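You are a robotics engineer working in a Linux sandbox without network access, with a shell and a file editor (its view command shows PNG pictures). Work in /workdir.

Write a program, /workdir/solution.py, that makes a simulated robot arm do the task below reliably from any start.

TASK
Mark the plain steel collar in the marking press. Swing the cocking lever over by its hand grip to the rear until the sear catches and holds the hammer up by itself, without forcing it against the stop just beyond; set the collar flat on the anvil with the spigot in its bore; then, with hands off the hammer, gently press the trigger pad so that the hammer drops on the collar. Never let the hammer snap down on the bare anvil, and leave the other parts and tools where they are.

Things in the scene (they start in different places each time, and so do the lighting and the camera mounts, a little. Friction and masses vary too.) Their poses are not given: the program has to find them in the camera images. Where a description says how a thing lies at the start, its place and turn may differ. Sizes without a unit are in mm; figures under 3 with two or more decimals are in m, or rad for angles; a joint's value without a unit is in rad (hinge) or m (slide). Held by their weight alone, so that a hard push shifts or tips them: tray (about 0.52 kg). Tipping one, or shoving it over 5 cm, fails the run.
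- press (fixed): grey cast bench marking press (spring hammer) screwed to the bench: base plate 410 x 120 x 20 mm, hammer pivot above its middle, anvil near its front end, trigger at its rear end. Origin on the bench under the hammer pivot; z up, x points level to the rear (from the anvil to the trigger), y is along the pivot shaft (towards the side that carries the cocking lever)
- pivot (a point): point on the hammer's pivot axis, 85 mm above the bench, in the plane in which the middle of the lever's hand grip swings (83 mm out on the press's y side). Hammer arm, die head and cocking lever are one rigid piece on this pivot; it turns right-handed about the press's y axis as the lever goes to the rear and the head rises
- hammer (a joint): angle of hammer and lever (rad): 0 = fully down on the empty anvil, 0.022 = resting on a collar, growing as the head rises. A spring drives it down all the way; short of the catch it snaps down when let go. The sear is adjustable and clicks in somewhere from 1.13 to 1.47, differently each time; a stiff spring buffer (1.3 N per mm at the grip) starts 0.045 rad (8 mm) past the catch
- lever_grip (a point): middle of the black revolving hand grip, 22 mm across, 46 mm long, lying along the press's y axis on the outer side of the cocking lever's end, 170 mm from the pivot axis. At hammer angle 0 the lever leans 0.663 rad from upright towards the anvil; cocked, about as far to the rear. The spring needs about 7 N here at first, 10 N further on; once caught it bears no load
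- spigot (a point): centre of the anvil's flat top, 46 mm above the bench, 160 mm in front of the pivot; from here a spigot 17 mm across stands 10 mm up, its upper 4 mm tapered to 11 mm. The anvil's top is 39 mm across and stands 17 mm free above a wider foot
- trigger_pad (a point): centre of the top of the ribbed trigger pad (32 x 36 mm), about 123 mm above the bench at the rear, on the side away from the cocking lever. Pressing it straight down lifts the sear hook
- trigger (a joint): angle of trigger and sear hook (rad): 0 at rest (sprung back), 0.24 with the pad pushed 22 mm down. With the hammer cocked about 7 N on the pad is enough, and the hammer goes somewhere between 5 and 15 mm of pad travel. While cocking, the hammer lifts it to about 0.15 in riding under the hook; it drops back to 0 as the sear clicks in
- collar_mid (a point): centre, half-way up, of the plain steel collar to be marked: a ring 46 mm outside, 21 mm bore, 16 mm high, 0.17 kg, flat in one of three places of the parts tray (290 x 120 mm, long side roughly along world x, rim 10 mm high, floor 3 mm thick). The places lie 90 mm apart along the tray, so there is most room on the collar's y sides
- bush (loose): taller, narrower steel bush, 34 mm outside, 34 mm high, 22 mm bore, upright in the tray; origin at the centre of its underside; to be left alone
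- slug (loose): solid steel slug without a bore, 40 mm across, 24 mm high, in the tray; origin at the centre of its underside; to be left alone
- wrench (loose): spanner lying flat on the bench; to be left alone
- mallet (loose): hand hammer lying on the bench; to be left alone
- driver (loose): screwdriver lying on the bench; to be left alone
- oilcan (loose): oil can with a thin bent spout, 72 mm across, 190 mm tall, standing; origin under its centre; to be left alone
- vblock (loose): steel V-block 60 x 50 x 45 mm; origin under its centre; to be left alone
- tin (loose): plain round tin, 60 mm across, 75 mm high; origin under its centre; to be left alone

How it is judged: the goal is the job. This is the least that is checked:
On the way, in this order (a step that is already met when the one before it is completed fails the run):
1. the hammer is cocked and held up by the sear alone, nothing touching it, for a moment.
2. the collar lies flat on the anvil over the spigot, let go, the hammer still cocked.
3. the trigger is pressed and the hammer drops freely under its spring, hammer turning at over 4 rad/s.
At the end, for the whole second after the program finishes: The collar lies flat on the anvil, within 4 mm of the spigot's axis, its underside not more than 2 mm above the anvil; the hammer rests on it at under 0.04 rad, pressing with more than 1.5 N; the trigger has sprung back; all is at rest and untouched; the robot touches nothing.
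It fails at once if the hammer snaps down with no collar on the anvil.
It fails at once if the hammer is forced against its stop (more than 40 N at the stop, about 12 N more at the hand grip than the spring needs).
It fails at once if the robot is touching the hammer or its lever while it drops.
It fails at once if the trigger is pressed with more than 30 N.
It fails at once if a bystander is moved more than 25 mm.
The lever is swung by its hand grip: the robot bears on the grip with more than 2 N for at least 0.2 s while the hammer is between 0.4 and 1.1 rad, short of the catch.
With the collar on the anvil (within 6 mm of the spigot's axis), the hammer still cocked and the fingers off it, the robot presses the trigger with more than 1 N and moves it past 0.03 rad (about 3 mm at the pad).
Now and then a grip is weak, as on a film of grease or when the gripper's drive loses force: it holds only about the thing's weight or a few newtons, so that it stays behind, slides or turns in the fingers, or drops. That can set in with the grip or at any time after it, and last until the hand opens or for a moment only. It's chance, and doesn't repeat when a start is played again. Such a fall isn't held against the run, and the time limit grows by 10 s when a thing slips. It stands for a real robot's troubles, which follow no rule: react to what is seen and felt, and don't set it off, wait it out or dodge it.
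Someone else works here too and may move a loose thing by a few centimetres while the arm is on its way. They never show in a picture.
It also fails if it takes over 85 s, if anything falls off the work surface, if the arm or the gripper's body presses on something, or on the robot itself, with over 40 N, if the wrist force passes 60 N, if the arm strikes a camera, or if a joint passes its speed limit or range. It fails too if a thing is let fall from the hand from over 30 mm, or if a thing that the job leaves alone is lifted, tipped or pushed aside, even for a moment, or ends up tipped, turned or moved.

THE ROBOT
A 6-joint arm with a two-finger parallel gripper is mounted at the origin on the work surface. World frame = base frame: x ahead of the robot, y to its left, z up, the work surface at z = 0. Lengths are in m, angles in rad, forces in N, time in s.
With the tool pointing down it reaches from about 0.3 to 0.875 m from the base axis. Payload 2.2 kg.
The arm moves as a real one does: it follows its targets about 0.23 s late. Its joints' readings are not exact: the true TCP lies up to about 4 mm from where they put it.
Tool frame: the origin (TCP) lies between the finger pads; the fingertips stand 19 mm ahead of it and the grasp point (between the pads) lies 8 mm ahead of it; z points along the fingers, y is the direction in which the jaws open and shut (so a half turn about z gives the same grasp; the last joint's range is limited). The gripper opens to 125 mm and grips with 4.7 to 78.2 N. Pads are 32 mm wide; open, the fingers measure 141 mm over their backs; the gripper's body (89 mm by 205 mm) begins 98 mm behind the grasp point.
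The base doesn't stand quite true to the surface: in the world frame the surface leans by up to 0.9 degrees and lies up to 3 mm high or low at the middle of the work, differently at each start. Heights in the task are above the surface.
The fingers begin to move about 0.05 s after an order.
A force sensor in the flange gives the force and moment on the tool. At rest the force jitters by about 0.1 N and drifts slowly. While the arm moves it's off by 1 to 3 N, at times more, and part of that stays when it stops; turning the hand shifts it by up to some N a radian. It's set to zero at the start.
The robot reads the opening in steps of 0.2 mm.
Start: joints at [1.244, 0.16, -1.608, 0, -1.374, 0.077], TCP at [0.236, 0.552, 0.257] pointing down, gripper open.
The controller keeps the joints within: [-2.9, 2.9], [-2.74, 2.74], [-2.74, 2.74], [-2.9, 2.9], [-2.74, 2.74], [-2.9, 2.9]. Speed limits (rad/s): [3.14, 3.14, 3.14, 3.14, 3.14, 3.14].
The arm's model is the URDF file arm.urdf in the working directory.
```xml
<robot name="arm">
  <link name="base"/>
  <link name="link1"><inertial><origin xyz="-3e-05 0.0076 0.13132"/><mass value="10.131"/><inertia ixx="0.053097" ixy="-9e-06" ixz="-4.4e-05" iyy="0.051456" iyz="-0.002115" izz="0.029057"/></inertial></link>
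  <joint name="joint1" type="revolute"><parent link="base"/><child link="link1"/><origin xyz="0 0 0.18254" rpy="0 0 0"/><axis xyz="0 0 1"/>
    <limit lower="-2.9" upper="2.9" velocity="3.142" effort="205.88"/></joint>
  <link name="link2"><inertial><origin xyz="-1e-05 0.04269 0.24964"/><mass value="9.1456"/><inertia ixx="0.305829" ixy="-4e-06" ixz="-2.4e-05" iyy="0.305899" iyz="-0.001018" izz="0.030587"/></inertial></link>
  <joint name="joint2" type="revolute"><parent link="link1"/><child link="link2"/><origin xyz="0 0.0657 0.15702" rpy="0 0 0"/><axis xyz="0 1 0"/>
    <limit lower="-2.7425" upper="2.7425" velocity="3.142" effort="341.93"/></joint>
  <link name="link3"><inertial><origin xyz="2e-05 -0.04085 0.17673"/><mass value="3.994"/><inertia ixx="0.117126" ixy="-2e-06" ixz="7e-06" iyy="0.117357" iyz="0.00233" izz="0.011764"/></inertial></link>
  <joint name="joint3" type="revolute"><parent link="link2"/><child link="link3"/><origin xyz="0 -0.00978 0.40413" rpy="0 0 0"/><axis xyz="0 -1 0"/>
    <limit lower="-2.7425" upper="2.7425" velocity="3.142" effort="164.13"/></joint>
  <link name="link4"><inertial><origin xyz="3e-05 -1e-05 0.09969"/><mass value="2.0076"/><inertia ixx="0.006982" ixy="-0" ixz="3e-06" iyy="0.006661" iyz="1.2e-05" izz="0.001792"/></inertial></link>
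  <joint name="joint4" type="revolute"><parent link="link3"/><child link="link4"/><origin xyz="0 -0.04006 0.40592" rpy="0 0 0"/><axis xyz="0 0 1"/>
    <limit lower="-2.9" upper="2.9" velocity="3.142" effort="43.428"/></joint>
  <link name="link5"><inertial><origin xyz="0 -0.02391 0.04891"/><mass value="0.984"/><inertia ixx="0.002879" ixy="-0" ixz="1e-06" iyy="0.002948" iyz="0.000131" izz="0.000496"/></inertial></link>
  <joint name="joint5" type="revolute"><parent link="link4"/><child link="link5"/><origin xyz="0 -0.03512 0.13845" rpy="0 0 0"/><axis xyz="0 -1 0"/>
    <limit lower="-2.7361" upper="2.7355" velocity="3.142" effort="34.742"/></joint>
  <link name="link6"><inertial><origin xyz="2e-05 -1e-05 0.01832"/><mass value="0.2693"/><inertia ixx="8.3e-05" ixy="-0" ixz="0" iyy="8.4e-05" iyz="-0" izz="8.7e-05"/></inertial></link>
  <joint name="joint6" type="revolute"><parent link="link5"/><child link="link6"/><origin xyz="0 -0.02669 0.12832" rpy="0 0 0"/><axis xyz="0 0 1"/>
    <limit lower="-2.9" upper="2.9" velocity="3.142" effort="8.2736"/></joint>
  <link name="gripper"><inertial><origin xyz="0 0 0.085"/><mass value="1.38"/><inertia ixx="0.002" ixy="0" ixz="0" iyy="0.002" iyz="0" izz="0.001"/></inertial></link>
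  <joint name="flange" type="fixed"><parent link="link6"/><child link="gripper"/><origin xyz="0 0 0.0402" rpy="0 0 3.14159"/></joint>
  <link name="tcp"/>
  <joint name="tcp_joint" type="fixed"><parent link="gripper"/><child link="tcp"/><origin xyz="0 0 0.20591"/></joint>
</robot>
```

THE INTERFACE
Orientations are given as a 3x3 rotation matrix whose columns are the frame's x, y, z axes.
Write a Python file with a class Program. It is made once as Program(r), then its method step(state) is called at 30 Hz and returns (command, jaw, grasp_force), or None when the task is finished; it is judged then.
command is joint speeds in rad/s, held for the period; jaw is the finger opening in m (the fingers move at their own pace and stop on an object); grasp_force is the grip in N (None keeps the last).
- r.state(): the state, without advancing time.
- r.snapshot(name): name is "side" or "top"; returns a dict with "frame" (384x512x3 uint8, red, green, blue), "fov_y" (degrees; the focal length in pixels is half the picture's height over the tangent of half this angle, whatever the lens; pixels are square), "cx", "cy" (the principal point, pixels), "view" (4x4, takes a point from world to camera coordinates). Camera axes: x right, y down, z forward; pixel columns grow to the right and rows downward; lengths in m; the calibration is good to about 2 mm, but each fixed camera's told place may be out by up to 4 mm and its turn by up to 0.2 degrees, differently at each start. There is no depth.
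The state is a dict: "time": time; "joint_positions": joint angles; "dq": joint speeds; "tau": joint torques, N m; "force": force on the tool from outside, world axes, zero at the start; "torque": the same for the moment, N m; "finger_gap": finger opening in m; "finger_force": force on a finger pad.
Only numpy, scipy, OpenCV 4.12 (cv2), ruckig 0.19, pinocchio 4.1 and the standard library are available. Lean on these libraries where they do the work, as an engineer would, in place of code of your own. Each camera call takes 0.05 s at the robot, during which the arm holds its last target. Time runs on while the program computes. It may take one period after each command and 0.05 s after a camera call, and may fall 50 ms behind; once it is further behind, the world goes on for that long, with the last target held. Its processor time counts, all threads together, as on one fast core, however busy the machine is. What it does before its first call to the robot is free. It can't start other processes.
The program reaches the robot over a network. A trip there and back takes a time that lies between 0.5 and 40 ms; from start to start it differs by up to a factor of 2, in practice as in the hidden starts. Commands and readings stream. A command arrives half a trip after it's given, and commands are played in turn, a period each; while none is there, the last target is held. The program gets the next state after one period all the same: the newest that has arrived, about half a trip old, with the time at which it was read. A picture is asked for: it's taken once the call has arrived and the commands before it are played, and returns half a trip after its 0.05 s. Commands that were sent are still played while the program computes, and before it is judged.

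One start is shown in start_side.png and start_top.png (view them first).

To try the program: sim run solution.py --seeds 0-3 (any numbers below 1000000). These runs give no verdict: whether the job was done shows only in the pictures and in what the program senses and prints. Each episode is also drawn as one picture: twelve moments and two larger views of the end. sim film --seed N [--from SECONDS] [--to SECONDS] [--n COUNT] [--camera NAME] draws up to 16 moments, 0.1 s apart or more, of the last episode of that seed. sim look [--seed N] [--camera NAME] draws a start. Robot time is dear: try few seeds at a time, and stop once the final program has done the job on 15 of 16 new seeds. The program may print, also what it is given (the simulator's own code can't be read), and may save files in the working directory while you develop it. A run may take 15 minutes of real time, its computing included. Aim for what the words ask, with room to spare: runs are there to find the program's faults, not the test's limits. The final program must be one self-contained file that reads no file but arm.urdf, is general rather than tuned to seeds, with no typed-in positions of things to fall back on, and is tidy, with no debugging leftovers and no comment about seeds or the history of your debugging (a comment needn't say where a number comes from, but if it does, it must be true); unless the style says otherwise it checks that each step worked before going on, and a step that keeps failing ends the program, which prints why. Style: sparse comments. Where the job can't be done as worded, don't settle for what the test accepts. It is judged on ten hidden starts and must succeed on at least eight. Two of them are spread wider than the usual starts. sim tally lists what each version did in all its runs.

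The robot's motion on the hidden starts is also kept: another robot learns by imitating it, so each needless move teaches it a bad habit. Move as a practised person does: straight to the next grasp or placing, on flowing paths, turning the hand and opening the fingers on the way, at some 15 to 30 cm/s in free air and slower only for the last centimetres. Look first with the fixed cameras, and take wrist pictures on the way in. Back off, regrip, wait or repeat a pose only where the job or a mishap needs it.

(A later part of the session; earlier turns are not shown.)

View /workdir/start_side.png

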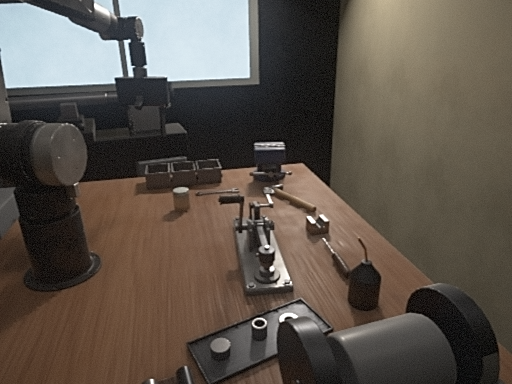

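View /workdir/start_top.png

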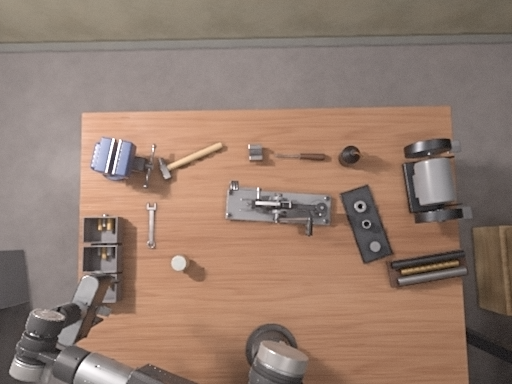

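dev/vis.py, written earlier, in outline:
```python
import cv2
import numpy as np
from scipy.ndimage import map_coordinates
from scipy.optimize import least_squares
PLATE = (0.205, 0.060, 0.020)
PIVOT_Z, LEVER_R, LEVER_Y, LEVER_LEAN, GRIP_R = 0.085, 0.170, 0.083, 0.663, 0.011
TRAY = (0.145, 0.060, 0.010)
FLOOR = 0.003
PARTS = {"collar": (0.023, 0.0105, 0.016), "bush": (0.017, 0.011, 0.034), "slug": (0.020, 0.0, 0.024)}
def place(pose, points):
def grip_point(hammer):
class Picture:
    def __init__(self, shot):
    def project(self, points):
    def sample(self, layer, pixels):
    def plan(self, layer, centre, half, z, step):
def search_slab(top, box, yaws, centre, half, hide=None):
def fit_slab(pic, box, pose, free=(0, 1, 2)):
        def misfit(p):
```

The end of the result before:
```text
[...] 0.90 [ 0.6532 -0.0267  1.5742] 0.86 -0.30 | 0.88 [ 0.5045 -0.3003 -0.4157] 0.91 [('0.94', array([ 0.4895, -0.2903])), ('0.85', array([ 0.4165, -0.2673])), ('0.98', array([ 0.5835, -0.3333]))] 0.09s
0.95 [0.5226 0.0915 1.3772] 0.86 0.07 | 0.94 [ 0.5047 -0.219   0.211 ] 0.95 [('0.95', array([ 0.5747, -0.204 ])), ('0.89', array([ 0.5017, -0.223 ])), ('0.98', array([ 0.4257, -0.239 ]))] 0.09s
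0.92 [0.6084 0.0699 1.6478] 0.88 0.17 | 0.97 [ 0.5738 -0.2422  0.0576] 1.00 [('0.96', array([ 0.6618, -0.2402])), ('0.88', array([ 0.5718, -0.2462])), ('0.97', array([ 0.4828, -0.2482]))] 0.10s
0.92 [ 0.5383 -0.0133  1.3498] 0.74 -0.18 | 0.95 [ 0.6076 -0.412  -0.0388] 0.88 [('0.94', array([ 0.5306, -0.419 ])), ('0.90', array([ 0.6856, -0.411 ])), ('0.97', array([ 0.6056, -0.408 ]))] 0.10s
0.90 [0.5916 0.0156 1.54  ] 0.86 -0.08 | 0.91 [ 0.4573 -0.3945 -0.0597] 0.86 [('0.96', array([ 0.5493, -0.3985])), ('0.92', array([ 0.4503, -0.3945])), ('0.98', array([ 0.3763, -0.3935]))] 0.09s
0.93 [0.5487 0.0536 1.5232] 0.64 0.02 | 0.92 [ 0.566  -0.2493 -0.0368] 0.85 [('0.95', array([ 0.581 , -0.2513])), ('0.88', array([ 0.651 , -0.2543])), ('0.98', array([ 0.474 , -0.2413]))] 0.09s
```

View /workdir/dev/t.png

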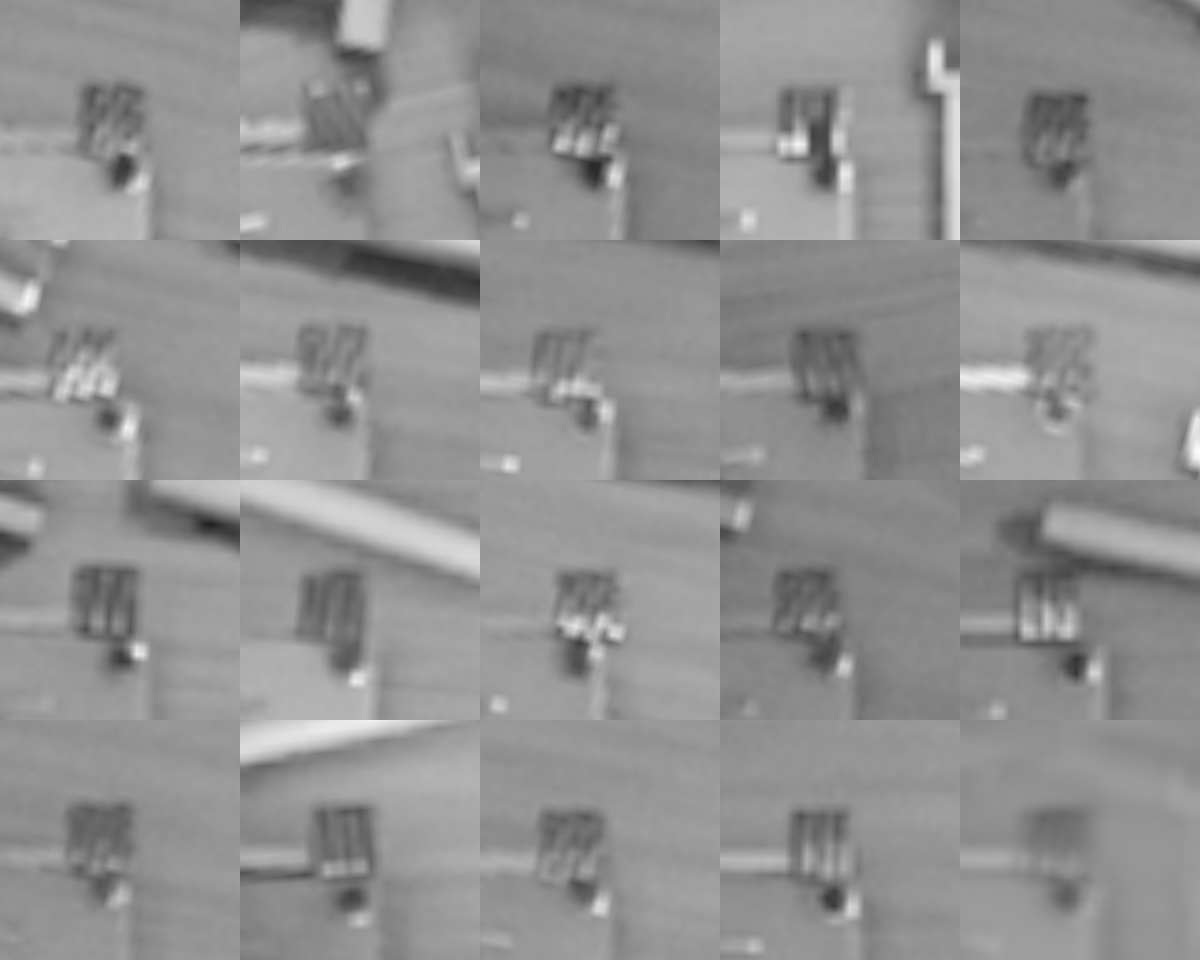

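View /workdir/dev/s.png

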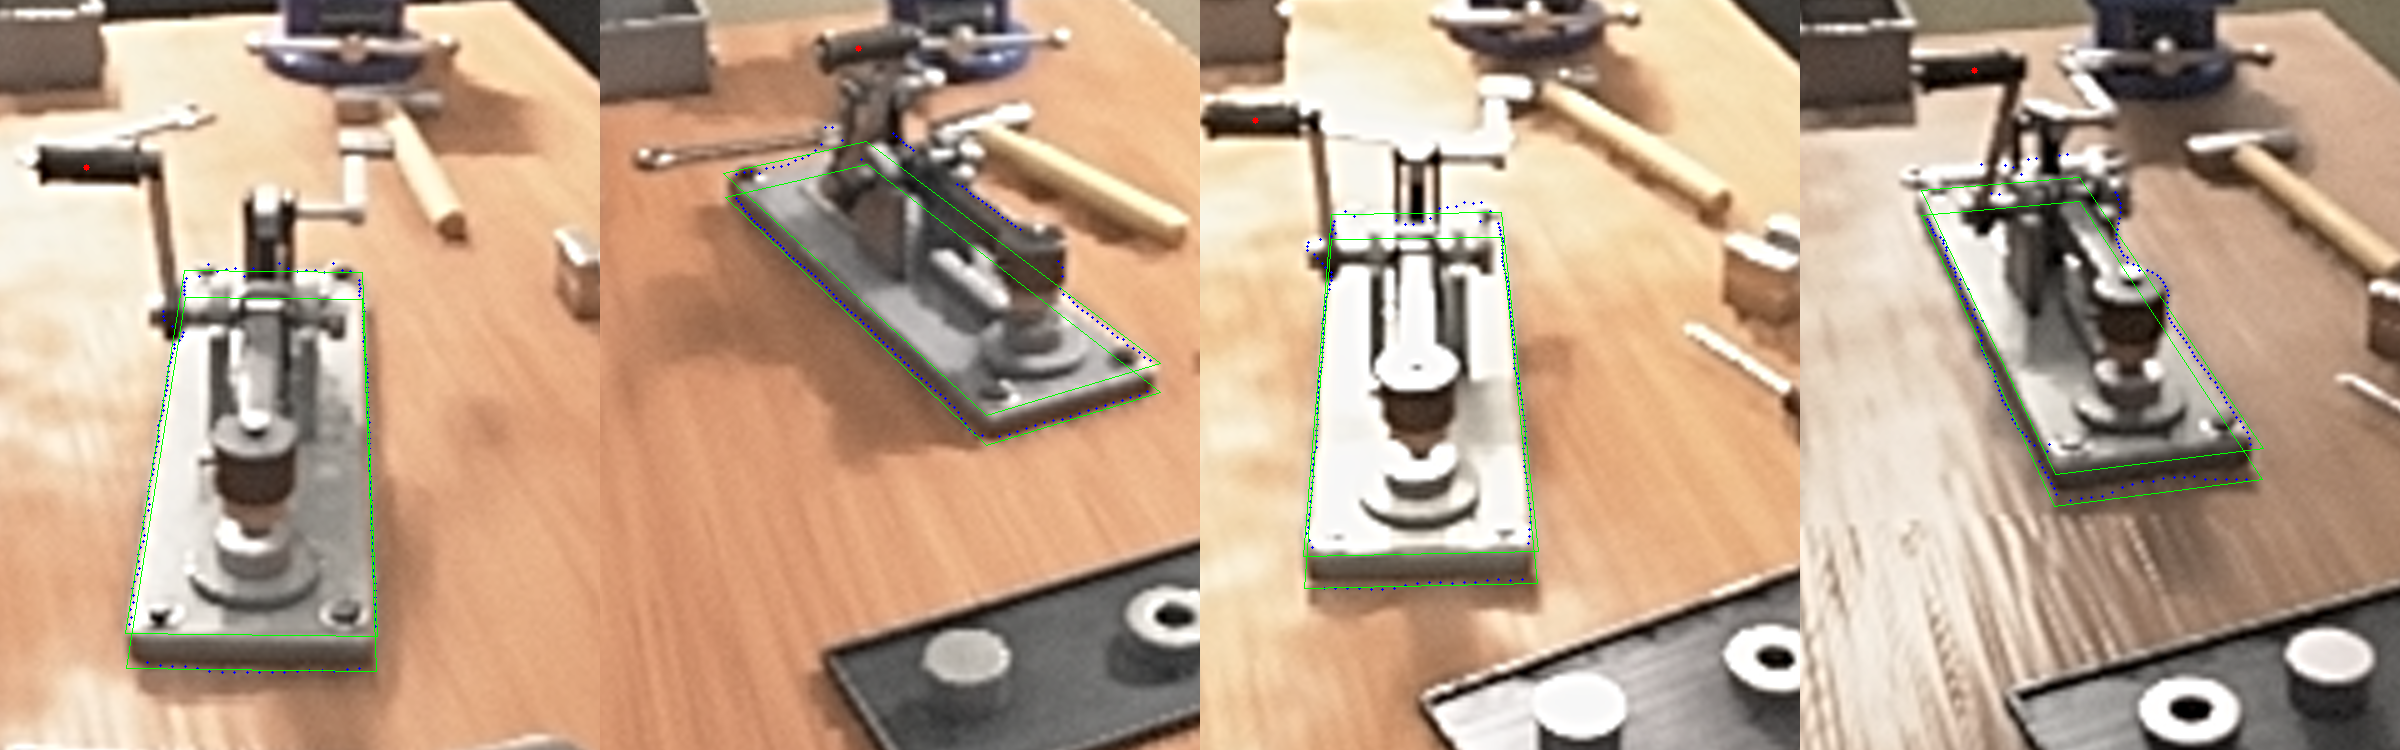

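```bash
cd /workdir; cat > dev/t1_tail.py <<'E'

import pinocchio as pin, pickle
DT = 1 / 30
TIP = 0.019
class Arm:
    def __init__(self):
        self.model = pin.buildModelFromUrdf("arm.urdf")
        self.data = self.model.createData()
        self.frame = self.model.getFrameId("tcp")
    def forward(self, q):
        pin.framesForwardKinematics(self.model, self.data, q)
        return self.data.oMf[self.frame]
    def inverse(self, pose, q):
        c, s = np.cos(pose[3]), np.sin(pose[3])
        goal = np.array([[-s, c, 0], [c, s, 0], [0, 0, -1]])
        for _ in range(3):
            now = self.forward(q)
            error = np.r_[pose[:3] + [0, 0, TIP] - now.translation, pin.log3(goal @ now.rotation.T)]
            q = q + np.linalg.solve(pin.computeFrameJacobian(self.model, self.data, q, self.frame, pin.LOCAL_WORLD_ALIGNED), error)
        return q
def rounded(corners, radius):
    corners = np.array(corners, float)
    out = [corners[0]]
    for i in range(1, len(corners) - 1):
        a, b, c = corners[i - 1:i + 2]
        la, lc = np.linalg.norm((a - b)[:3]), np.linalg.norm((c - b)[:3])
        p, q = b + (a - b) * min(radius / la, 0.5 if i > 1 else 1), b + (c - b) * min(radius / lc, 0.5 if i < len(corners) - 2 else 1)
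        t = np.linspace(0, 1, 30)[:, None]
        out += list((1 - t) ** 2 * p + 2 * t * (1 - t) * b + t ** 2 * q)
    return np.array(out + [corners[-1]])
class Program:
    def __init__(self, r):
        self.arm = Arm(); self.r = r
        st = r.state(); self.q = np.array(st["joint_positions"]); T = self.arm.forward(self.q)
        self.pose = np.r_[T.translation - [0, 0, TIP], np.arctan2(T.rotation[1, 1], T.rotation[0, 1])]
        self.jaw, self.grip = .125, 60; self.log = []; self.shots = []; self.tag = ''
        self.task = self.run()
    def snap(self, tag):
        self.shots.append((tag, self.r.snapshot('top'), self.r.snapshot('side'), self.r.state()))
    def step(self, st):
        self.st = st; self.tip = self.arm.forward(np.array(st['joint_positions'])).translation - [0, 0, TIP]
        self.log.append((self.tag, st, self.pose.copy(), self.tip.copy(), self.q.copy(), self.jaw))
        try: next(self.task)
        except StopIteration:
            pickle.dump((self.log, self.shots, self.press), open('data/t1_%d.pkl' % (self.press[0]*1e4), 'wb')); return None
        q = self.arm.inverse(self.pose, self.q); dq = np.clip((q - self.q) / DT, -2, 2); self.q = self.q + dq * DT
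        return dq, self.jaw, self.grip
    def wait(self, t):
        for _ in range(round(t / DT)): yield
    def follow(self, pts, v, until=None):
        s = np.r_[0, np.cumsum(np.linalg.norm(np.diff(pts, axis=0) * [1, 1, 1, .12], axis=1))]
        x = u = 0
        while x < s[-1]:
            u = min(v, u + .7 * DT, np.sqrt(2 * .6 * (s[-1] - x)) + .002); x += u * DT
            self.pose = np.array([np.interp(x, s, c) for c in pts.T]); yield
            if until and until(): return True
    def near(self, yaw): return self.pose[3] + (yaw - self.pose[3] + np.pi / 2) % np.pi - np.pi / 2
    def run(self):
        self.snap('start'); top = Picture(self.shots[0][1])
        p = search_slab(top, PLATE, np.pi / 2 + np.arange(-.7, .71, .07), (.53, 0), (.33, .5))[1]; p = self.press = fit_slab(top, PLATE, p)[0]
        tr = search_slab(top, TRAY, np.arange(-.7, .71, .07), (.53, -.3), (.35, .35))[1]; col = match_part(top, 'collar', tr, (.16, .1))[1]
        print(self.pose, p, col)
        yaw = self.near(p[2]); X = place((0, 0, p[2]), [1, 0, 0])
        H = lambda a, dx=0, dz=0: np.r_[place(p, grip_point(a) + [dx + .009, .004, dz - .02]), yaw]
        self.tag = 'go'; self.jaw = .04
        yield from self.follow(rounded([self.pose, H(0, -.009, .08), H(0, -.009)], .06), .25)
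        yield from self.wait(.7); self.snap('lever'); yield from self.wait(.3)
        f0 = self.st['force']; self.tag = 'touch'
        yield from self.follow(np.array([self.pose, H(0), H(.05)]), .025)
        self.tag = 'swing'
        yield from self.follow(np.array([H(a) for a in np.linspace(.05, 1.05, 40)]), .12)
        self.tag = 'creep'; hist = []
        def stop():
            lean = np.arcsin((np.dot(self.tip - [p[0], p[1], 0], X) - .009) / .17)
            hist.append(-np.dot(self.st['force'] - f0, X) * np.cos(lean))
            return len(hist) > 12 and hist[-1] > np.median(hist[5:]) + 5
        hit = yield from self.follow(np.array([H(a) for a in np.linspace(1.05, 1.56, 40)]), .015, stop)
        print(hit); self.tag = 'back'
        self.pose[:3] -= X * .006; yield from self.wait(.5); self.jaw = .06; yield from self.wait(.6)
        print(self.st['force'] - f0); self.snap('cocked')
        if np.dot(self.st['force'] - f0, X) < -6: return
        self.tag = 'tray'; self.jaw = .07
        yield from self.follow(rounded([self.pose, self.pose + [0, 0, .06, 0], np.r_[place(p, [-.2, .1, .25]), yaw], np.r_[col, .13, yaw]], .06), .25)
        yield from self.wait(.6); self.snap('tray'); self.tag = 'anvil'; self.jaw = .046
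        y2 = self.near(p[2] - np.pi / 2 + .001)
        yield from self.follow(rounded([self.pose, np.r_[place(p, [-.24, 0, .13]), y2], np.r_[place(p, [-.19, 0, .09]), y2]], .04), .2)
        yield from self.wait(.6); self.snap('anvil'); self.tag = 'step'
        self.pose[2] += .005; yield from self.wait(1)
E
cat dev/vis.py dev/t1_tail.py > dev/t1.py; sim run dev/t1.py --seeds 0-1; ls data pics
```

```text
seed 0: ran (15.27 s)
  peaks (forces smoothed over 0.04 s; joint_speed as a share of its limit): {'wrist_N': 21.75, 'joint_speed': 0.21}
  printed:
    [ 0.23314485  0.54707416  0.22938018 -0.40420201] [ 0.53172339 -0.05114594  1.32354007] [ 0.559 -0.422]
    None
    [ -3.19441486 -10.31441333   0.09547438]
seed 1: ran (12.76 s, 0.05 s of it while the program computed)
  peaks (forces smoothed over 0.04 s; joint_speed as a share of its limit): {'wrist_N': 20.4, 'joint_speed': 0.16}
  printed:
    [ 0.23302781  0.54708944  0.22940038 -0.40409828] [0.59612986 0.16930131 1.79549224] [ 0.619 -0.248]
    True
    [  4.73528233 -12.93854944  -2.29391173]
seed 0 drawn, picture: /workdir/pics/film_6_0.png
seed 1 drawn, picture: /workdir/pics/film_6_1.png
2 run
data:
s0.pkl
s1.pkl
s2.pkl
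s3.pkl
t1_5317.pkl
t1_5961.pkl

pics:
film_6_0.png
film_6_1.png
look_1.png
look_10.png
look_11.png
look_12.png
look_13.png
look_14.png
look_15.png
look_16.png
look_17.png
look_18.png
look_3.png
look_4.png
look_5.png
look_6.png
look_7.png
look_8.png
look_9.png
```

```bash
cd /workdir; python3 -c "import matplotlib; print('mpl')"; cat > dev/p1.py <<'E'
import pickle,sys; sys.path.insert(0,'dev')
from vis import *
np.set_printoptions(precision=2,suppress=True,linewidth=200)
for f in sys.argv[1:]:
    log,shots,p=pickle.load(open(f,'rb'))
    c,s=np.cos(p[2]),np.sin(p[2]);R=np.array([[c,s,0],[-s,c,0],[0,0,1]]);o=np.r_[p[:2],0]
    for i,(tag,st,pose,tip,q,jaw) in enumerate(log):
        if i%4==0: print(tag,'%.2f'%st['time'],R@(pose[:3]-o)*1e3,R@(tip-pose[:3])*1e3,R@st['force'],R@st['torque'],'%.1f %.1f'%(st['finger_gap']*1e3,st['finger_force']))
E
python3 dev/p1.py data/t1_5317.pkl data/t1_5961.pkl
```

View /workdir/pics/film_6_0.png

```text
 0.00 [506.95 435.91 229.38] [0. 0. 0.] [0. 0. 0.] [-0. -0.  0.] 125.1 0.0
go 0.25 [500.4  432.17 229.91] [ 6.47  3.61 -0.94] [ 0.24  0.09 -1.41] [ 0.02 -0.02  0.01] 113.9 0.0
go 0.38 [483.36 422.45 231.29] [22.89 11.91  2.38] [0.73 1.58 0.44] [ 0.08 -0.04  0.  ] 79.3 0.0
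go 0.52 [456.87 407.34 233.44] [39.85 20.06  4.37] [ 1.3   0.44 -0.93] [ 0.06 -0.04  0.01] 45.9 0.0
go 0.65 [428.79 391.32 235.72] [48.08 23.73  4.91] [1.86 0.56 0.06] [ 0.01  0.01 -0.  ] 40.4 0.0
go 0.78 [400.71 375.3  238.  ] [51.32 24.59  5.21] [0.03 0.77 0.1 ] [ 0.    0.04 -0.01] 40.1 0.0
go 0.92 [372.63 359.28 240.28] [52.36 24.57  5.49] [-0.59 -1.14 -1.72] [-0.04  0.06 -0.01] 40.1 0.0
go 1.05 [344.55 343.26 242.55] [52.48 24.41  5.58] [ 0.24 -1.66  0.13] [-0.05  0.07 -0.01] 40.1 0.0
go 1.18 [316.46 327.24 244.83] [52.42 24.19  5.6 ] [-0.46 -2.88 -0.15] [-0.07  0.05 -0.02] 40.1 0.0
go 1.32 [288.38 311.22 247.11] [52.28 23.96  5.58] [-0.56 -1.2  -1.02] [-0.08  0.07 -0.02] 40.1 0.0
go 1.45 [260.3  295.2  249.39] [52.12 23.71  5.54] [-1.73 -3.45 -0.32] [-0.1   0.08 -0.02] 40.1 0.0
go 1.58 [232.22 279.17 251.66] [51.93 23.47  5.47] [ 0.4  -3.33  0.28] [-0.12  0.08 -0.03] 40.1 0.0
go 1.72 [204.14 263.15 253.94] [51.72 23.23  5.39] [ 0.96 -4.35 -0.45] [-0.13  0.09 -0.04] 40.1 0.0
go 1.85 [176.06 247.13 256.22] [51.49 23.    5.31] [-1.07 -5.41 -0.88] [-0.14  0.1  -0.04] 40.1 0.0
go 1.98 [147.97 231.11 258.5 ] [51.25 22.79  5.23] [-1.86 -5.05 -0.11] [-0.15  0.11 -0.04] 40.1 0.0
go 2.12 [119.89 215.09 260.77] [50.98 22.59  5.16] [-2.15 -4.58  0.88] [-0.15  0.12 -0.04] 40.1 0.0
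go 2.25 [ 91.81 199.07 263.05] [50.69 22.43  5.1 ] [-1.92 -6.19  0.83] [-0.17  0.13 -0.05] 40.1 0.0
go 2.38 [ 63.73 183.05 265.33] [50.37 22.32  4.98] [-3.17 -5.6  -0.74] [-0.19  0.12 -0.05] 40.1 0.0
go 2.52 [ 35.65 167.03 267.61] [49.28 23.47  3.43] [-3.73 -5.23 -1.22] [-0.16  0.18 -0.06] 40.1 0.0
go 2.65 [  7.57 151.01 269.88] [49.22 23.22  4.  ] [-3.08 -7.08 -0.09] [-0.2   0.16 -0.07] 40.1 0.0
go 2.78 [-20.51 134.99 272.16] [48.86 23.55  4.04] [-2.94 -8.43 -2.21] [-0.22  0.16 -0.07] 40.1 0.0
go 2.92 [-48.6  118.97 274.44] [48.39 24.39  4.09] [-3.64 -8.28 -0.66] [-0.2   0.18 -0.07] 40.1 0.0
go 3.05 [-76.54 103.03 272.48] [48.13 24.35  8.43] [-5.61 -7.38  1.06] [-0.24  0.19 -0.08] 40.1 0.0
go 3.18 [-98.37  90.57 252.88] [41.87 20.39 28.76] [-5.75 -7.45  0.08] [-0.24  0.22 -0.08] 40.1 0.0
go 3.32 [-104.53   87.06  223.96] [22.32  8.69 48.19] [-8.05 -9.82  1.15] [-0.31  0.31 -0.09] 40.1 0.0
go 3.45 [-104.63   87.    204.97] [ 6.9  -0.75 46.19] [-6.82 -7.97  1.52] [-0.31  0.32 -0.09] 40.1 0.0
go 3.58 [-104.63   87.    198.99] [ 1.16 -2.92 29.43] [-6.45 -7.88 -0.96] [-0.25  0.27 -0.09] 40.1 0.0
go 3.72 [-104.63   87.    198.99] [-0.15 -4.11 15.7 ] [-6.16 -7.44 -1.14] [-0.24  0.25 -0.09] 40.1 0.0
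go 3.85 [-104.63   87.    198.99] [-0.29 -5.58 11.31] [-6.03 -8.   -0.07] [-0.26  0.23 -0.09] 40.1 0.0
go 3.98 [-104.63   87.    198.99] [-0.37 -6.05  9.75] [-5.95 -7.51  0.15] [-0.24  0.23 -0.09] 40.1 0.0
go 4.12 [-104.63   87.    198.99] [-0.51 -6.01  8.93] [-6.03 -7.8  -0.  ] [-0.24  0.23 -0.09] 40.1 0.0
go 4.25 [-104.63   87.    198.99] [-0.62 -5.92  8.53] [-5.73 -7.76  0.17] [-0.25  0.22 -0.09] 40.1 0.0
go 4.51 [-104.63   87.    198.99] [-0.71 -5.83  8.24] [-5.89 -7.78 -0.16] [-0.25  0.22 -0.09] 40.1 0.0
go 4.64 [-104.63   87.    198.99] [-0.73 -5.81  8.2 ] [-5.86 -7.9   0.02] [-0.25  0.23 -0.09] 40.1 0.0
touch 4.78 [-102.19   87.    198.99] [-3.18 -5.8   8.18] [-5.95 -7.64 -0.01] [-0.25  0.23 -0.08] 40.1 0.0
touch 4.91 [-98.85  87.   198.99] [-6.25 -5.74  8.11] [-6.35 -8.15 -0.14] [-0.25  0.28 -0.09] 40.1 0.0
touch 5.04 [-95.54  87.   199.05] [-6.7  -5.73  7.87] [-6.66 -7.71 -0.42] [-0.25  0.25 -0.09] 40.1 0.0
touch 5.17 [-92.87  87.   201.04] [-5.8  -5.76  5.75] [-7.13 -7.56 -0.45] [-0.25  0.24 -0.09] 40.1 0.0
touch 5.31 [-90.19  87.   203.02] [-5.21 -5.92  4.21] [-6.46 -8.44 -0.9 ] [-0.3   0.24 -0.09] 40.1 0.0
swing 5.44 [-88.16  87.   204.49] [-5.87 -5.42  4.23] [-11.84  -8.55  -0.27] [-0.51  1.64 -0.08] 40.1 2.7
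swing 5.58 [-79.03  87.   210.42] [-14.8   -5.44   0.85] [-16.8   -8.63  -0.72] [-0.49  2.99 -0.09] 40.1 5.3
swing 5.71 [-64.98  87.   218.05] [-24.87  -5.44  -3.17] [-19.61  -9.76   0.04] [-0.58  3.42 -0.08] 40.1 6.0
swing 5.84 [-50.27  87.   224.33] [-28.75  -5.41  -3.12] [-18.56  -9.48  -0.49] [-0.49  3.26 -0.08] 40.1 5.8
swing 5.97 [-35.03  87.   229.19] [-30.36  -5.34  -1.44] [-18.04  -9.08   0.7 ] [-0.45  3.16 -0.08] 40.1 5.7
swing 6.11 [-19.41  87.   232.6 ] [-31.16  -5.26   0.75] [-17.02  -8.64   0.25] [-0.44  3.06 -0.08] 40.1 5.5
swing 6.24 [ -3.53  87.   234.54] [-31.58  -5.16   3.65] [-17.42  -7.59   0.21] [-0.39  3.   -0.09] 40.1 5.4
swing 6.38 [ 12.46  87.   234.95] [-31.79  -5.06   6.31] [-16.94  -8.95  -0.26] [-0.4   2.96 -0.1 ] 40.1 5.4
swing 6.51 [ 28.42  87.   233.87] [-31.76  -4.94   8.78] [-17.88  -6.87  -0.24] [-0.39  2.94 -0.09] 40.1 5.3
swing 6.64 [ 44.2   87.   231.31] [-31.6   -4.8   11.33] [-17.05  -9.88   0.28] [-0.66  2.92 -0.07] 40.1 5.3
swing 6.78 [ 59.68  87.   227.26] [-31.18  -4.66  13.97] [-17.31  -9.38  -0.12] [-0.71  2.93 -0.07] 40.1 5.3
swing 6.91 [ 71.96  87.   222.9 ] [-27.79  -4.53  15.19] [-16.63  -8.59   1.01] [-0.69  2.94 -0.07] 40.1 5.4
creep 7.04 [ 74.55  87.   221.85] [-16.18  -4.38  12.04] [-16.48  -9.77   0.21] [-0.74  2.83 -0.07] 40.1 5.3
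creep 7.17 [ 76.39  87.   221.07] [-10.09  -4.3   10.12] [-16.1   -9.49   0.05] [-0.81  2.88 -0.07] 40.1 5.4
creep 7.31 [ 78.22  87.   220.27] [-8.21 -4.27  9.61] [-16.77 -10.23  -0.33] [-0.8   2.94 -0.08] 40.1 5.4
creep 7.44 [ 80.04  87.   219.44] [-7.68 -4.26  9.51] [-16.82  -9.53  -0.28] [-0.78  2.95 -0.07] 40.1 5.4
creep 7.58 [ 81.85  87.   218.6 ] [-7.54 -4.24  9.48] [-16.68 -10.04  -0.3 ] [-0.77  2.95 -0.07] 40.1 5.4
creep 7.71 [ 83.65  87.   217.73] [-7.5  -4.22  9.48] [-16.67  -9.65  -0.06] [-0.76  2.96 -0.07] 40.1 5.5
creep 7.84 [ 85.45  87.   216.84] [-7.48 -4.2   9.5 ] [-16.84 -10.     0.09] [-0.75  2.97 -0.07] 40.1 5.5
creep 7.97 [ 87.23  87.   215.93] [-7.82 -4.19  9.5 ] [-18.46  -9.77  -0.03] [-0.83  3.26 -0.06] 40.1 6.0
creep 8.11 [ 89.  87. 215.] [-7.81 -4.17  9.51] [-18.15 -10.15   0.22] [-0.81  3.25 -0.07] 40.1 6.0
creep 8.24 [ 90.76  87.   214.05] [-7.8  -4.15  9.53] [-18.29  -9.82   0.44] [-0.8   3.27 -0.07] 40.1 6.1
creep 8.38 [ 92.5   87.   213.07] [-7.81 -4.13  9.54] [-18.79  -9.86  -0.06] [-0.79  3.29 -0.06] 40.1 6.1
creep 8.51 [ 94.24  87.   212.08] [-7.81 -4.12  9.55] [-17.96  -9.64   0.04] [-0.79  3.3  -0.07] 40.1 6.1
creep 8.64 [ 95.96  87.   211.07] [-7.82 -4.1   9.56] [-19.17  -9.75  -0.08] [-0.79  3.33 -0.06] 40.1 6.2
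creep 8.78 [ 97.68  87.   210.04] [-7.83 -4.08  9.57] [-18.52 -10.67  -0.08] [-0.79  3.35 -0.06] 40.1 6.2
creep 8.91 [ 99.38  87.   208.98] [-7.84 -4.06  9.58] [-19.04  -9.78   0.23] [-0.79  3.37 -0.06] 40.1 6.3
creep 9.04 [101.06  87.   207.91] [-7.85 -4.04  9.59] [-19.19  -9.54   0.4 ] [-0.79  3.4  -0.06] 40.1 6.3
creep 9.18 [102.74  87.   206.82] [-7.86 -4.02  9.6 ] [-19.15  -9.66   0.29] [-0.79  3.42 -0.06] 40.1 6.4
creep 9.31 [104.4   87.   205.71] [-7.88 -4.01  9.61] [-19.55  -9.82   0.15] [-0.78  3.44 -0.06] 40.1 6.5
creep 9.44 [106.05  87.   204.57] [-7.89 -3.99  9.62] [-19.12  -9.45   0.65] [-0.78  3.49 -0.06] 40.1 6.5
creep 9.57 [107.69  87.   203.42] [-7.91 -3.97  9.63] [-19.4   -9.96  -0.06] [-0.78  3.5  -0.06] 40.1 6.6
creep 9.71 [109.31  87.   202.25] [-7.85 -3.95  9.63] [-19.44  -9.63  -0.14] [-0.77  3.48 -0.06] 40.1 6.5
creep 9.84 [110.91  87.   201.06] [-7.72 -3.93  9.64] [-19.06  -9.7    0.55] [-0.73  3.39 -0.07] 40.1 6.4
creep 9.97 [112.51  87.   199.85] [-7.64 -3.92  9.66] [-19.01  -8.93   0.29] [-0.71  3.37 -0.07] 40.1 6.3
creep 10.11 [114.09  87.   198.62] [-7.56 -3.9   9.67] [-18.64  -9.29   0.34] [-0.69  3.32 -0.07] 40.1 6.2
creep 10.24 [115.65  87.   197.38] [-7.5  -3.88  9.68] [-18.39  -8.95   0.42] [-0.68  3.3  -0.08] 40.1 6.2
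creep 10.38 [117.2   87.   196.12] [-7.47 -3.86  9.71] [-18.77  -9.38   0.21] [-0.65  3.31 -0.07] 40.1 6.2
creep 10.51 [118.74  87.   194.84] [-7.46 -3.85  9.75] [-18.63  -9.25   0.27] [-0.63  3.33 -0.07] 40.1 6.2
creep 10.64 [120.26  87.   193.54] [-7.41 -3.83  9.78] [-19.18  -9.29   0.11] [-0.62  3.32 -0.08] 40.1 6.2
creep 10.78 [121.76  87.   192.22] [-7.34 -3.81  9.83] [-18.78  -8.65   0.42] [-0.58  3.3  -0.08] 40.1 6.2
creep 10.91 [123.25  87.   190.88] [-7.26 -3.8   9.89] [-18.42  -9.27   0.22] [-0.54  3.27 -0.08] 40.1 6.1
creep 11.04 [124.72  87.   189.53] [-7.18 -3.78  9.95] [-18.41  -8.71   0.15] [-0.5   3.25 -0.09] 40.1 6.1
creep 11.18 [126.18  87.   188.16] [-7.08 -3.77 10.01] [-18.4   -7.72  -0.35] [-0.45  3.23 -0.09] 40.1 6.0
creep 11.31 [127.62  87.   186.77] [-6.97 -3.75 10.08] [-18.45  -7.82  -0.12] [-0.38  3.18 -0.09] 40.1 5.9
creep 11.44 [129.05  87.   185.37] [-6.81 -3.74 10.15] [-18.13  -7.86  -0.8 ] [-0.33  3.1  -0.1 ] 40.1 5.8
creep 11.57 [130.45  87.   183.95] [-6.79 -3.71 10.27] [-19.01  -7.97   0.25] [-0.39  3.4  -0.09] 40.1 6.3
creep 11.71 [131.84  87.   182.51] [-6.95 -3.71 10.32] [-19.14  -7.89   0.39] [-0.36  3.43 -0.1 ] 40.1 6.5
creep 11.84 [133.22  87.   181.06] [-6.95 -3.69 10.43] [-19.54  -7.74   0.07] [-0.31  3.47 -0.1 ] 40.1 6.5
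creep 11.97 [134.58  87.   179.59] [-6.92 -3.68 10.54] [-19.61  -8.04  -0.2 ] [-0.26  3.49 -0.1 ] 40.1 6.6
creep 12.11 [135.91  87.   178.1 ] [-6.89 -3.67 10.66] [-19.52  -7.57   0.1 ] [-0.2   3.52 -0.11] 40.1 6.6
creep 12.24 [137.24  87.   176.6 ] [-7.41 -3.65 10.78] [-21.18  -7.55  -0.02] [-0.26  4.   -0.1 ] 40.2 7.7
creep 12.38 [138.54  87.   175.08] [-8.2  -3.64 10.87] [-22.79  -7.25   0.05] [-0.27  4.41 -0.09] 40.2 8.5
creep 12.51 [139.83  87.   173.55] [-8.96 -3.62 10.7 ] [-23.95  -7.92  -0.38] [-0.39  4.76 -0.11] 40.2 9.3
creep 12.64 [141.09  87.   172.01] [-10.11  -3.58  10.15] [-26.76  -9.02  -2.58] [-0.67  5.24 -0.09] 40.2 10.4
back 12.78 [135.85  87.   171.07] [-4.03 -3.57  9.56] [-27.22  -8.83  -1.57] [-0.57  5.35 -0.08] 40.2 10.6
back 12.91 [135.85  87.   171.07] [-3.72 -3.53  8.37] [-26.27  -8.91   0.32] [-0.53  5.07 -0.08] 40.2 10.1
back 13.04 [135.85  87.   171.07] [-4.72 -3.53  7.62] [-23.86  -8.7    0.58] [-0.43  4.49 -0.11] 40.2 8.9
back 13.18 [135.85  87.   171.07] [-5.14 -3.53  7.53] [-22.9   -8.27   0.32] [-0.35  4.28 -0.11] 40.2 8.5
back 13.31 [135.85  87.   171.07] [-5.07 -3.53  7.49] [-21.93  -8.23  -0.01] [-0.34  4.11 -0.11] 40.6 8.3
back 13.44 [135.85  87.   171.07] [-3.33 -3.57  7.51] [-20.39  -6.72   0.86] [-0.12  3.36 -0.12] 57.9 6.0
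back 13.57 [135.85  87.   171.07] [-2.13 -3.57  7.58] [-16.32  -6.72  -0.11] [ 0.01  2.67 -0.14] 60.0 5.4
back 13.71 [135.85  87.   171.07] [-2.11 -3.55  7.48] [-16.71  -7.22  -0.08] [-0.15  2.72 -0.11] 60.1 5.4
back 13.84 [135.85  87.   171.07] [-2.13 -3.56  7.44] [-16.48  -7.07  -0.18] [-0.09  2.63 -0.13] 60.1 5.2
 0.00 [449.19 269.8  229.4 ] [0. 0. 0.] [0. 0. 0.] [ 0.   -0.01  0.  ] 125.1 0.0
go 0.29 [441.97 267.41 230.05] [ 7.11  2.31 -1.04] [ 0.34 -0.12 -1.18] [ 0.   -0.04 -0.  ] 113.9 0.0
go 0.42 [423.18 261.21 231.73] [24.88  6.58  2.11] [1.15 0.64 0.09] [ 0.08 -0.07  0.01] 79.3 0.0
go 0.56 [393.97 251.57 234.34] [42.96 10.81  3.76] [ 1.74 -0.41  0.57] [ 0.07 -0.05  0.01] 45.9 0.0
go 0.69 [363.   241.35 237.12] [51.53 12.35  4.18] [ 0.89  0.44 -1.88] [0.06 0.02 0.01] 40.4 0.0
go 0.82 [332.03 231.13 239.89] [54.61 11.72  4.77] [ 0.2   0.94 -0.95] [0.03 0.04 0.01] 40.1 0.0
go 0.96 [301.07 220.91 242.66] [55.13 11.59  4.87] [-0.47 -0.25 -1.45] [0.04 0.05 0.  ] 40.1 0.0
go 1.09 [270.1  210.69 245.44] [55.08 11.46  4.93] [ 0.84  2.34 -0.34] [0.04 0.06 0.01] 40.1 0.0
go 1.23 [239.13 200.46 248.21] [54.85 11.36  4.94] [ 0.12  2.3  -0.32] [0.05 0.05 0.  ] 40.1 0.0
go 1.36 [208.16 190.24 250.98] [54.58 11.29  4.94] [-0.38  0.93  0.04] [0.04 0.05 0.02] 40.1 0.0
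go 1.49 [177.19 180.02 253.75] [54.28 11.24  4.93] [ 0.29  1.98 -0.09] [0.04 0.05 0.01] 40.1 0.0
go 1.62 [146.23 169.8  256.53] [53.96 11.21  4.91] [ 1.03  2.66 -1.47] [0.05 0.05 0.  ] 40.1 0.0
go 1.76 [115.26 159.58 259.3 ] [53.64 11.21  4.89] [-0.27  3.66 -0.61] [0.05 0.05 0.  ] 40.1 0.0
go 1.89 [ 84.29 149.36 262.07] [53.3  11.24  4.87] [-0.16  3.11  1.03] [0.05 0.05 0.  ] 40.1 0.0
go 2.02 [ 53.32 139.14 264.84] [52.49 12.59  3.24] [-0.15  3.59 -1.6 ] [0.08 0.05 0.  ] 40.1 0.0
go 2.16 [ 22.36 128.91 267.62] [52.27 12.53  4.06] [ 0.7   1.79 -1.12] [0.04 0.04 0.01] 40.1 0.0
go 2.29 [ -8.61 118.69 270.39] [52.   12.77  4.05] [0.25 1.89 0.55] [0.06 0.04 0.01] 40.1 0.0
go 2.42 [-39.58 108.47 273.16] [51.76 12.93  4.06] [-0.69  4.08 -0.42] [ 0.07  0.05 -0.  ] 40.1 0.0
go 2.56 [-70.53  98.26 272.87] [51.52 13.09  7.15] [ 1.31  3.62 -1.75] [ 0.06  0.04 -0.  ] 40.1 0.0
go 2.69 [-96.15  89.8  255.62] [45.95 11.33 26.13] [-0.49  3.92  1.12] [ 0.01  0.05 -0.01] 40.1 0.0
go 2.83 [-104.39   87.08  226.37] [24.97  4.56 47.89] [-1.02  4.16  2.03] [ 0.    0.14 -0.  ] 40.1 0.0
go 2.96 [-104.63   87.    206.27] [ 6.83 -2.34 47.58] [-1.08  5.49  0.57] [-0.02  0.15 -0.01] 40.1 0.0
go 3.09 [-104.63   87.    198.99] [ 0.15 -3.5  31.29] [-0.16  4.95 -2.37] [ 0.07  0.09 -0.01] 40.1 0.0
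go 3.23 [-104.63   87.    198.99] [-1.06 -4.33 16.5 ] [ 0.05  3.78 -1.8 ] [ 0.06  0.04 -0.02] 40.1 0.0
go 3.36 [-104.63   87.    198.99] [-1.16 -5.67 11.9 ] [ 0.51  5.22 -0.59] [ 0.04  0.04 -0.01] 40.1 0.0
go 3.49 [-104.63   87.    198.99] [-1.1  -6.19 10.45] [ 0.15  4.58 -0.4 ] [ 0.05  0.03 -0.01] 40.1 0.0
go 3.62 [-104.63   87.    198.99] [-1.1  -6.1   9.57] [ 0.24  4.33 -0.56] [ 0.06  0.03 -0.02] 40.1 0.0
go 3.76 [-104.63   87.    198.99] [-1.29 -5.96  9.12] [ 0.28  4.42 -0.71] [ 0.06  0.03 -0.01] 40.1 0.0
go 4.01 [-104.63   87.    198.99] [-1.3  -5.84  8.79] [ 0.77  4.49 -0.53] [ 0.05  0.03 -0.01] 40.1 0.0
go 4.14 [-104.63   87.    198.99] [-1.31 -5.82  8.74] [ 0.68  4.43 -0.39] [ 0.05  0.03 -0.01] 40.1 0.0
touch 4.28 [-103.02   87.    198.99] [-2.92 -5.81  8.72] [ 0.54  4.53 -0.6 ] [ 0.06  0.03 -0.02] 40.1 0.0
touch 4.41 [-99.69  87.   198.99] [-6.25 -5.72  8.62] [0.39 4.66 0.02] [ 0.05  0.03 -0.01] 40.1 0.0
touch 4.54 [-96.35  87.   198.99] [-7.57 -5.53  8.16] [ 0.04  4.37 -0.27] [ 0.06  0.03 -0.01] 40.1 0.0
touch 4.67 [-93.53  87.   200.54] [-6.84 -5.52  6.42] [-0.58  4.66 -0.84] [ 0.05  0.04 -0.02] 40.1 0.0
touch 4.81 [-90.86  87.   202.53] [-7.16 -5.85  5.55] [-4.02  5.45 -0.31] [ 0.25  1.15 -0.08] 40.1 2.3
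touch 4.94 [-88.81  87.   204.05] [-9.02 -5.86  5.68] [-9.86  4.4  -0.27] [ 0.09  2.56 -0.11] 40.1 4.9
swing 5.08 [-82.34  87.   208.37] [-14.36  -5.85   2.77] [-11.47   3.85  -0.44] [-0.17  3.04 -0.1 ] 40.1 5.8
swing 5.21 [-68.56  87.   216.26] [-24.36  -5.89  -2.51] [-12.45   2.75  -0.67] [-0.32  3.17 -0.07] 40.1 6.0
swing 5.34 [-54.    87.   222.89] [-29.26  -5.98  -3.19] [-12.4    3.83  -0.5 ] [-0.28  3.06 -0.08] 40.1 5.8
swing 5.47 [-38.88  87.   228.11] [-31.16  -6.05  -1.67] [-11.55   3.32  -0.27] [-0.26  2.95 -0.08] 40.1 5.7
swing 5.61 [-23.34  87.   231.88] [-32.05  -6.11   0.5 ] [-10.51   3.1   -0.44] [-0.31  2.86 -0.07] 40.1 5.5
swing 5.74 [ -7.51  87.   234.19] [-32.52  -6.15   2.88] [-10.21   3.03  -0.28] [-0.35  2.81 -0.07] 40.1 5.4
swing 5.88 [  8.46  87.   234.99] [-32.73  -6.17   5.36] [-10.87   2.92  -0.23] [-0.38  2.77 -0.07] 40.1 5.4
swing 6.01 [ 24.44  87.   234.28] [-32.71  -6.17   8.08] [-10.7    2.84  -0.12] [-0.43  2.75 -0.06] 40.1 5.3
swing 6.14 [ 40.28  87.   232.09] [-32.46  -6.15  11.3 ] [-10.16   2.32   0.09] [-0.38  2.76 -0.08] 40.1 5.3
swing 6.28 [ 55.84  87.   228.41] [-32.11  -6.07  13.98] [-10.69   1.3    0.32] [-0.77  2.77 -0.05] 40.1 5.4
swing 6.41 [ 69.88  87.   223.72] [-30.33  -6.01  16.03] [-10.27   0.95   0.74] [-0.73  2.78 -0.06] 40.1 5.4
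creep 6.54 [ 74.08  87.   222.04] [-19.81  -5.9   13.65] [-11.02   1.04  -0.27] [-0.81  3.04 -0.06] 40.1 6.0
creep 6.67 [ 75.93  87.   221.27] [-12.05  -5.82  11.17] [-11.91   1.14  -0.45] [-0.89  3.05 -0.05] 40.1 6.0
creep 6.81 [ 77.76  87.   220.47] [-9.61 -5.8  10.45] [-11.84   0.57  -0.95] [-0.89  3.14 -0.05] 40.1 6.1
creep 6.94 [ 79.59  87.   219.65] [-9.09 -5.79 10.34] [-12.08   0.72  -0.17] [-0.84  3.19 -0.05] 40.1 6.2
creep 7.08 [ 81.4   87.   218.81] [-8.93 -5.78 10.35] [-12.61   0.9    0.25] [-0.81  3.22 -0.06] 40.1 6.3
creep 7.21 [ 83.2   87.   217.95] [-8.84 -5.77 10.39] [-12.72   1.5   -0.52] [-0.77  3.19 -0.06] 40.1 6.2
creep 7.34 [ 85.    87.   217.06] [-8.7  -5.75 10.45] [-12.09   1.77  -0.2 ] [-0.74  3.13 -0.06] 40.1 6.1
creep 7.47 [ 86.78  87.   216.16] [-8.6  -5.74 10.53] [-12.08   1.71   0.29] [-0.7   3.09 -0.06] 40.1 6.0
creep 7.61 [ 88.55  87.   215.23] [-8.5  -5.73 10.61] [-11.8    1.94  -0.46] [-0.65  3.06 -0.06] 40.1 5.9
creep 7.74 [ 90.32  87.   214.29] [-8.42 -5.72 10.71] [-12.17   1.9    0.43] [-0.61  3.03 -0.07] 40.1 5.9
creep 7.88 [ 92.07  87.   213.32] [-8.38 -5.71 10.81] [-11.85   1.88  -0.33] [-0.56  3.04 -0.07] 40.1 5.9
creep 8.01 [ 93.81  87.   212.33] [-8.35 -5.69 10.91] [-11.87   2.3    0.13] [-0.52  3.06 -0.07] 40.1 5.9
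creep 8.14 [ 95.53  87.   211.32] [-8.29 -5.68 11.02] [-11.88   2.25   0.12] [-0.47  3.05 -0.08] 40.1 5.9
creep 8.28 [ 97.25  87.   210.3 ] [-8.21 -5.67 11.13] [-11.62   3.11  -0.24] [-0.41  3.02 -0.08] 40.1 5.9
creep 8.41 [ 98.95  87.   209.25] [-8.12 -5.66 11.25] [-11.73   2.8   -0.02] [-0.35  2.99 -0.09] 40.1 5.8
creep 8.54 [100.64  87.   208.18] [-8.03 -5.65 11.37] [-11.22   3.4   -0.49] [-0.28  2.96 -0.09] 40.1 5.7
creep 8.68 [102.32  87.   207.09] [-7.91 -5.63 11.5 ] [-11.39   3.76  -0.46] [-0.21  2.93 -0.09] 40.1 5.7
creep 8.81 [103.99  87.   205.98] [-7.77 -5.62 11.63] [-11.06   3.56  -0.17] [-0.14  2.87 -0.1 ] 40.1 5.5
creep 8.94 [105.64  87.   204.86] [-7.53 -5.6  11.61] [-10.45   4.37  -0.44] [-0.12  2.69 -0.1 ] 40.1 5.2
creep 9.07 [107.28  87.   203.71] [-7.92 -5.58 11.67] [-12.35   3.87  -0.17] [-0.16  3.08 -0.1 ] 40.1 5.9
creep 9.21 [108.9   87.   202.54] [-7.84 -5.56 11.62] [-11.95   3.72   0.36] [-0.17  3.05 -0.1 ] 40.1 5.9
creep 9.34 [110.51  87.   201.36] [-7.85 -5.54 11.65] [-11.92   4.05  -0.1 ] [-0.16  3.06 -0.1 ] 40.1 5.9
creep 9.47 [112.11  87.   200.16] [-7.86 -5.52 11.65] [-12.12   3.83  -0.12] [-0.15  3.09 -0.1 ] 40.1 6.0
creep 9.61 [113.69  87.   198.93] [-7.96 -5.5  11.67] [-12.28   3.79   0.08] [-0.16  3.26 -0.1 ] 40.1 6.4
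creep 9.74 [115.26  87.   197.69] [-8.95 -5.48 11.69] [-14.93   3.22   0.79] [-0.23  3.82 -0.1 ] 40.2 7.4
creep 9.88 [116.82  87.   196.44] [-9.63 -5.46 11.71] [-16.     3.51   0.41] [-0.24  4.11 -0.11] 40.2 8.0
creep 10.01 [118.36  87.   195.16] [-10.33  -5.44  11.72] [-17.35   3.48   0.05] [-0.25  4.42 -0.11] 40.2 8.7
creep 10.14 [119.88  87.   193.86] [-11.03  -5.42  11.74] [-19.12   3.17   0.49] [-0.27  4.74 -0.11] 40.2 9.3
back 10.28 [115.01  87.   192.88] [-5.36 -5.4  11.43] [-20.47   3.21   0.19] [-0.28  5.06 -0.12] 40.2 10.0
back 10.41 [115.01  87.   192.88] [-5.21 -5.35 10.14] [-20.13   2.8    0.43] [-0.38  5.07 -0.12] 40.2 10.0
back 10.54 [115.01  87.   192.88] [-6.25 -5.32  9.03] [-18.37   2.84   0.  ] [-0.39  4.61 -0.12] 40.2 9.2
back 10.68 [115.01  87.   192.88] [-6.68 -5.32  8.72] [-17.52   2.98   0.23] [-0.35  4.44 -0.12] 40.2 8.9
back 10.81 [115.01  87.   192.88] [-6.68 -5.31  8.61] [-16.     3.36  -0.19] [-0.32  4.28 -0.11] 40.6 8.9
back 10.94 [115.01  87.   192.88] [-3.97 -5.29  8.44] [-10.88   3.33  -0.37] [-0.17  2.82 -0.1 ] 57.9 5.9
back 11.07 [115.01  87.   192.88] [-4.3  -5.24  7.99] [-12.67   2.49  -2.6 ] [-0.43  3.14 -0.08] 60.0 6.7
back 11.21 [115.01  87.   192.88] [-4.46 -5.25  7.95] [-13.16   2.43  -2.47] [-0.42  3.18 -0.09] 60.1 6.7
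back 11.34 [115.01  87.   192.88] [-4.48 -5.26  8.02] [-13.24   2.69  -2.81] [-0.38  3.21 -0.09] 60.1 6.7
Traceback (most recent call last):
  File "<string>", line 1, in <module>
    import matplotlib; print('mpl')
    ^^^^^^^^^^^^^^^^^
ModuleNotFoundError: No module named 'matplotlib'
```

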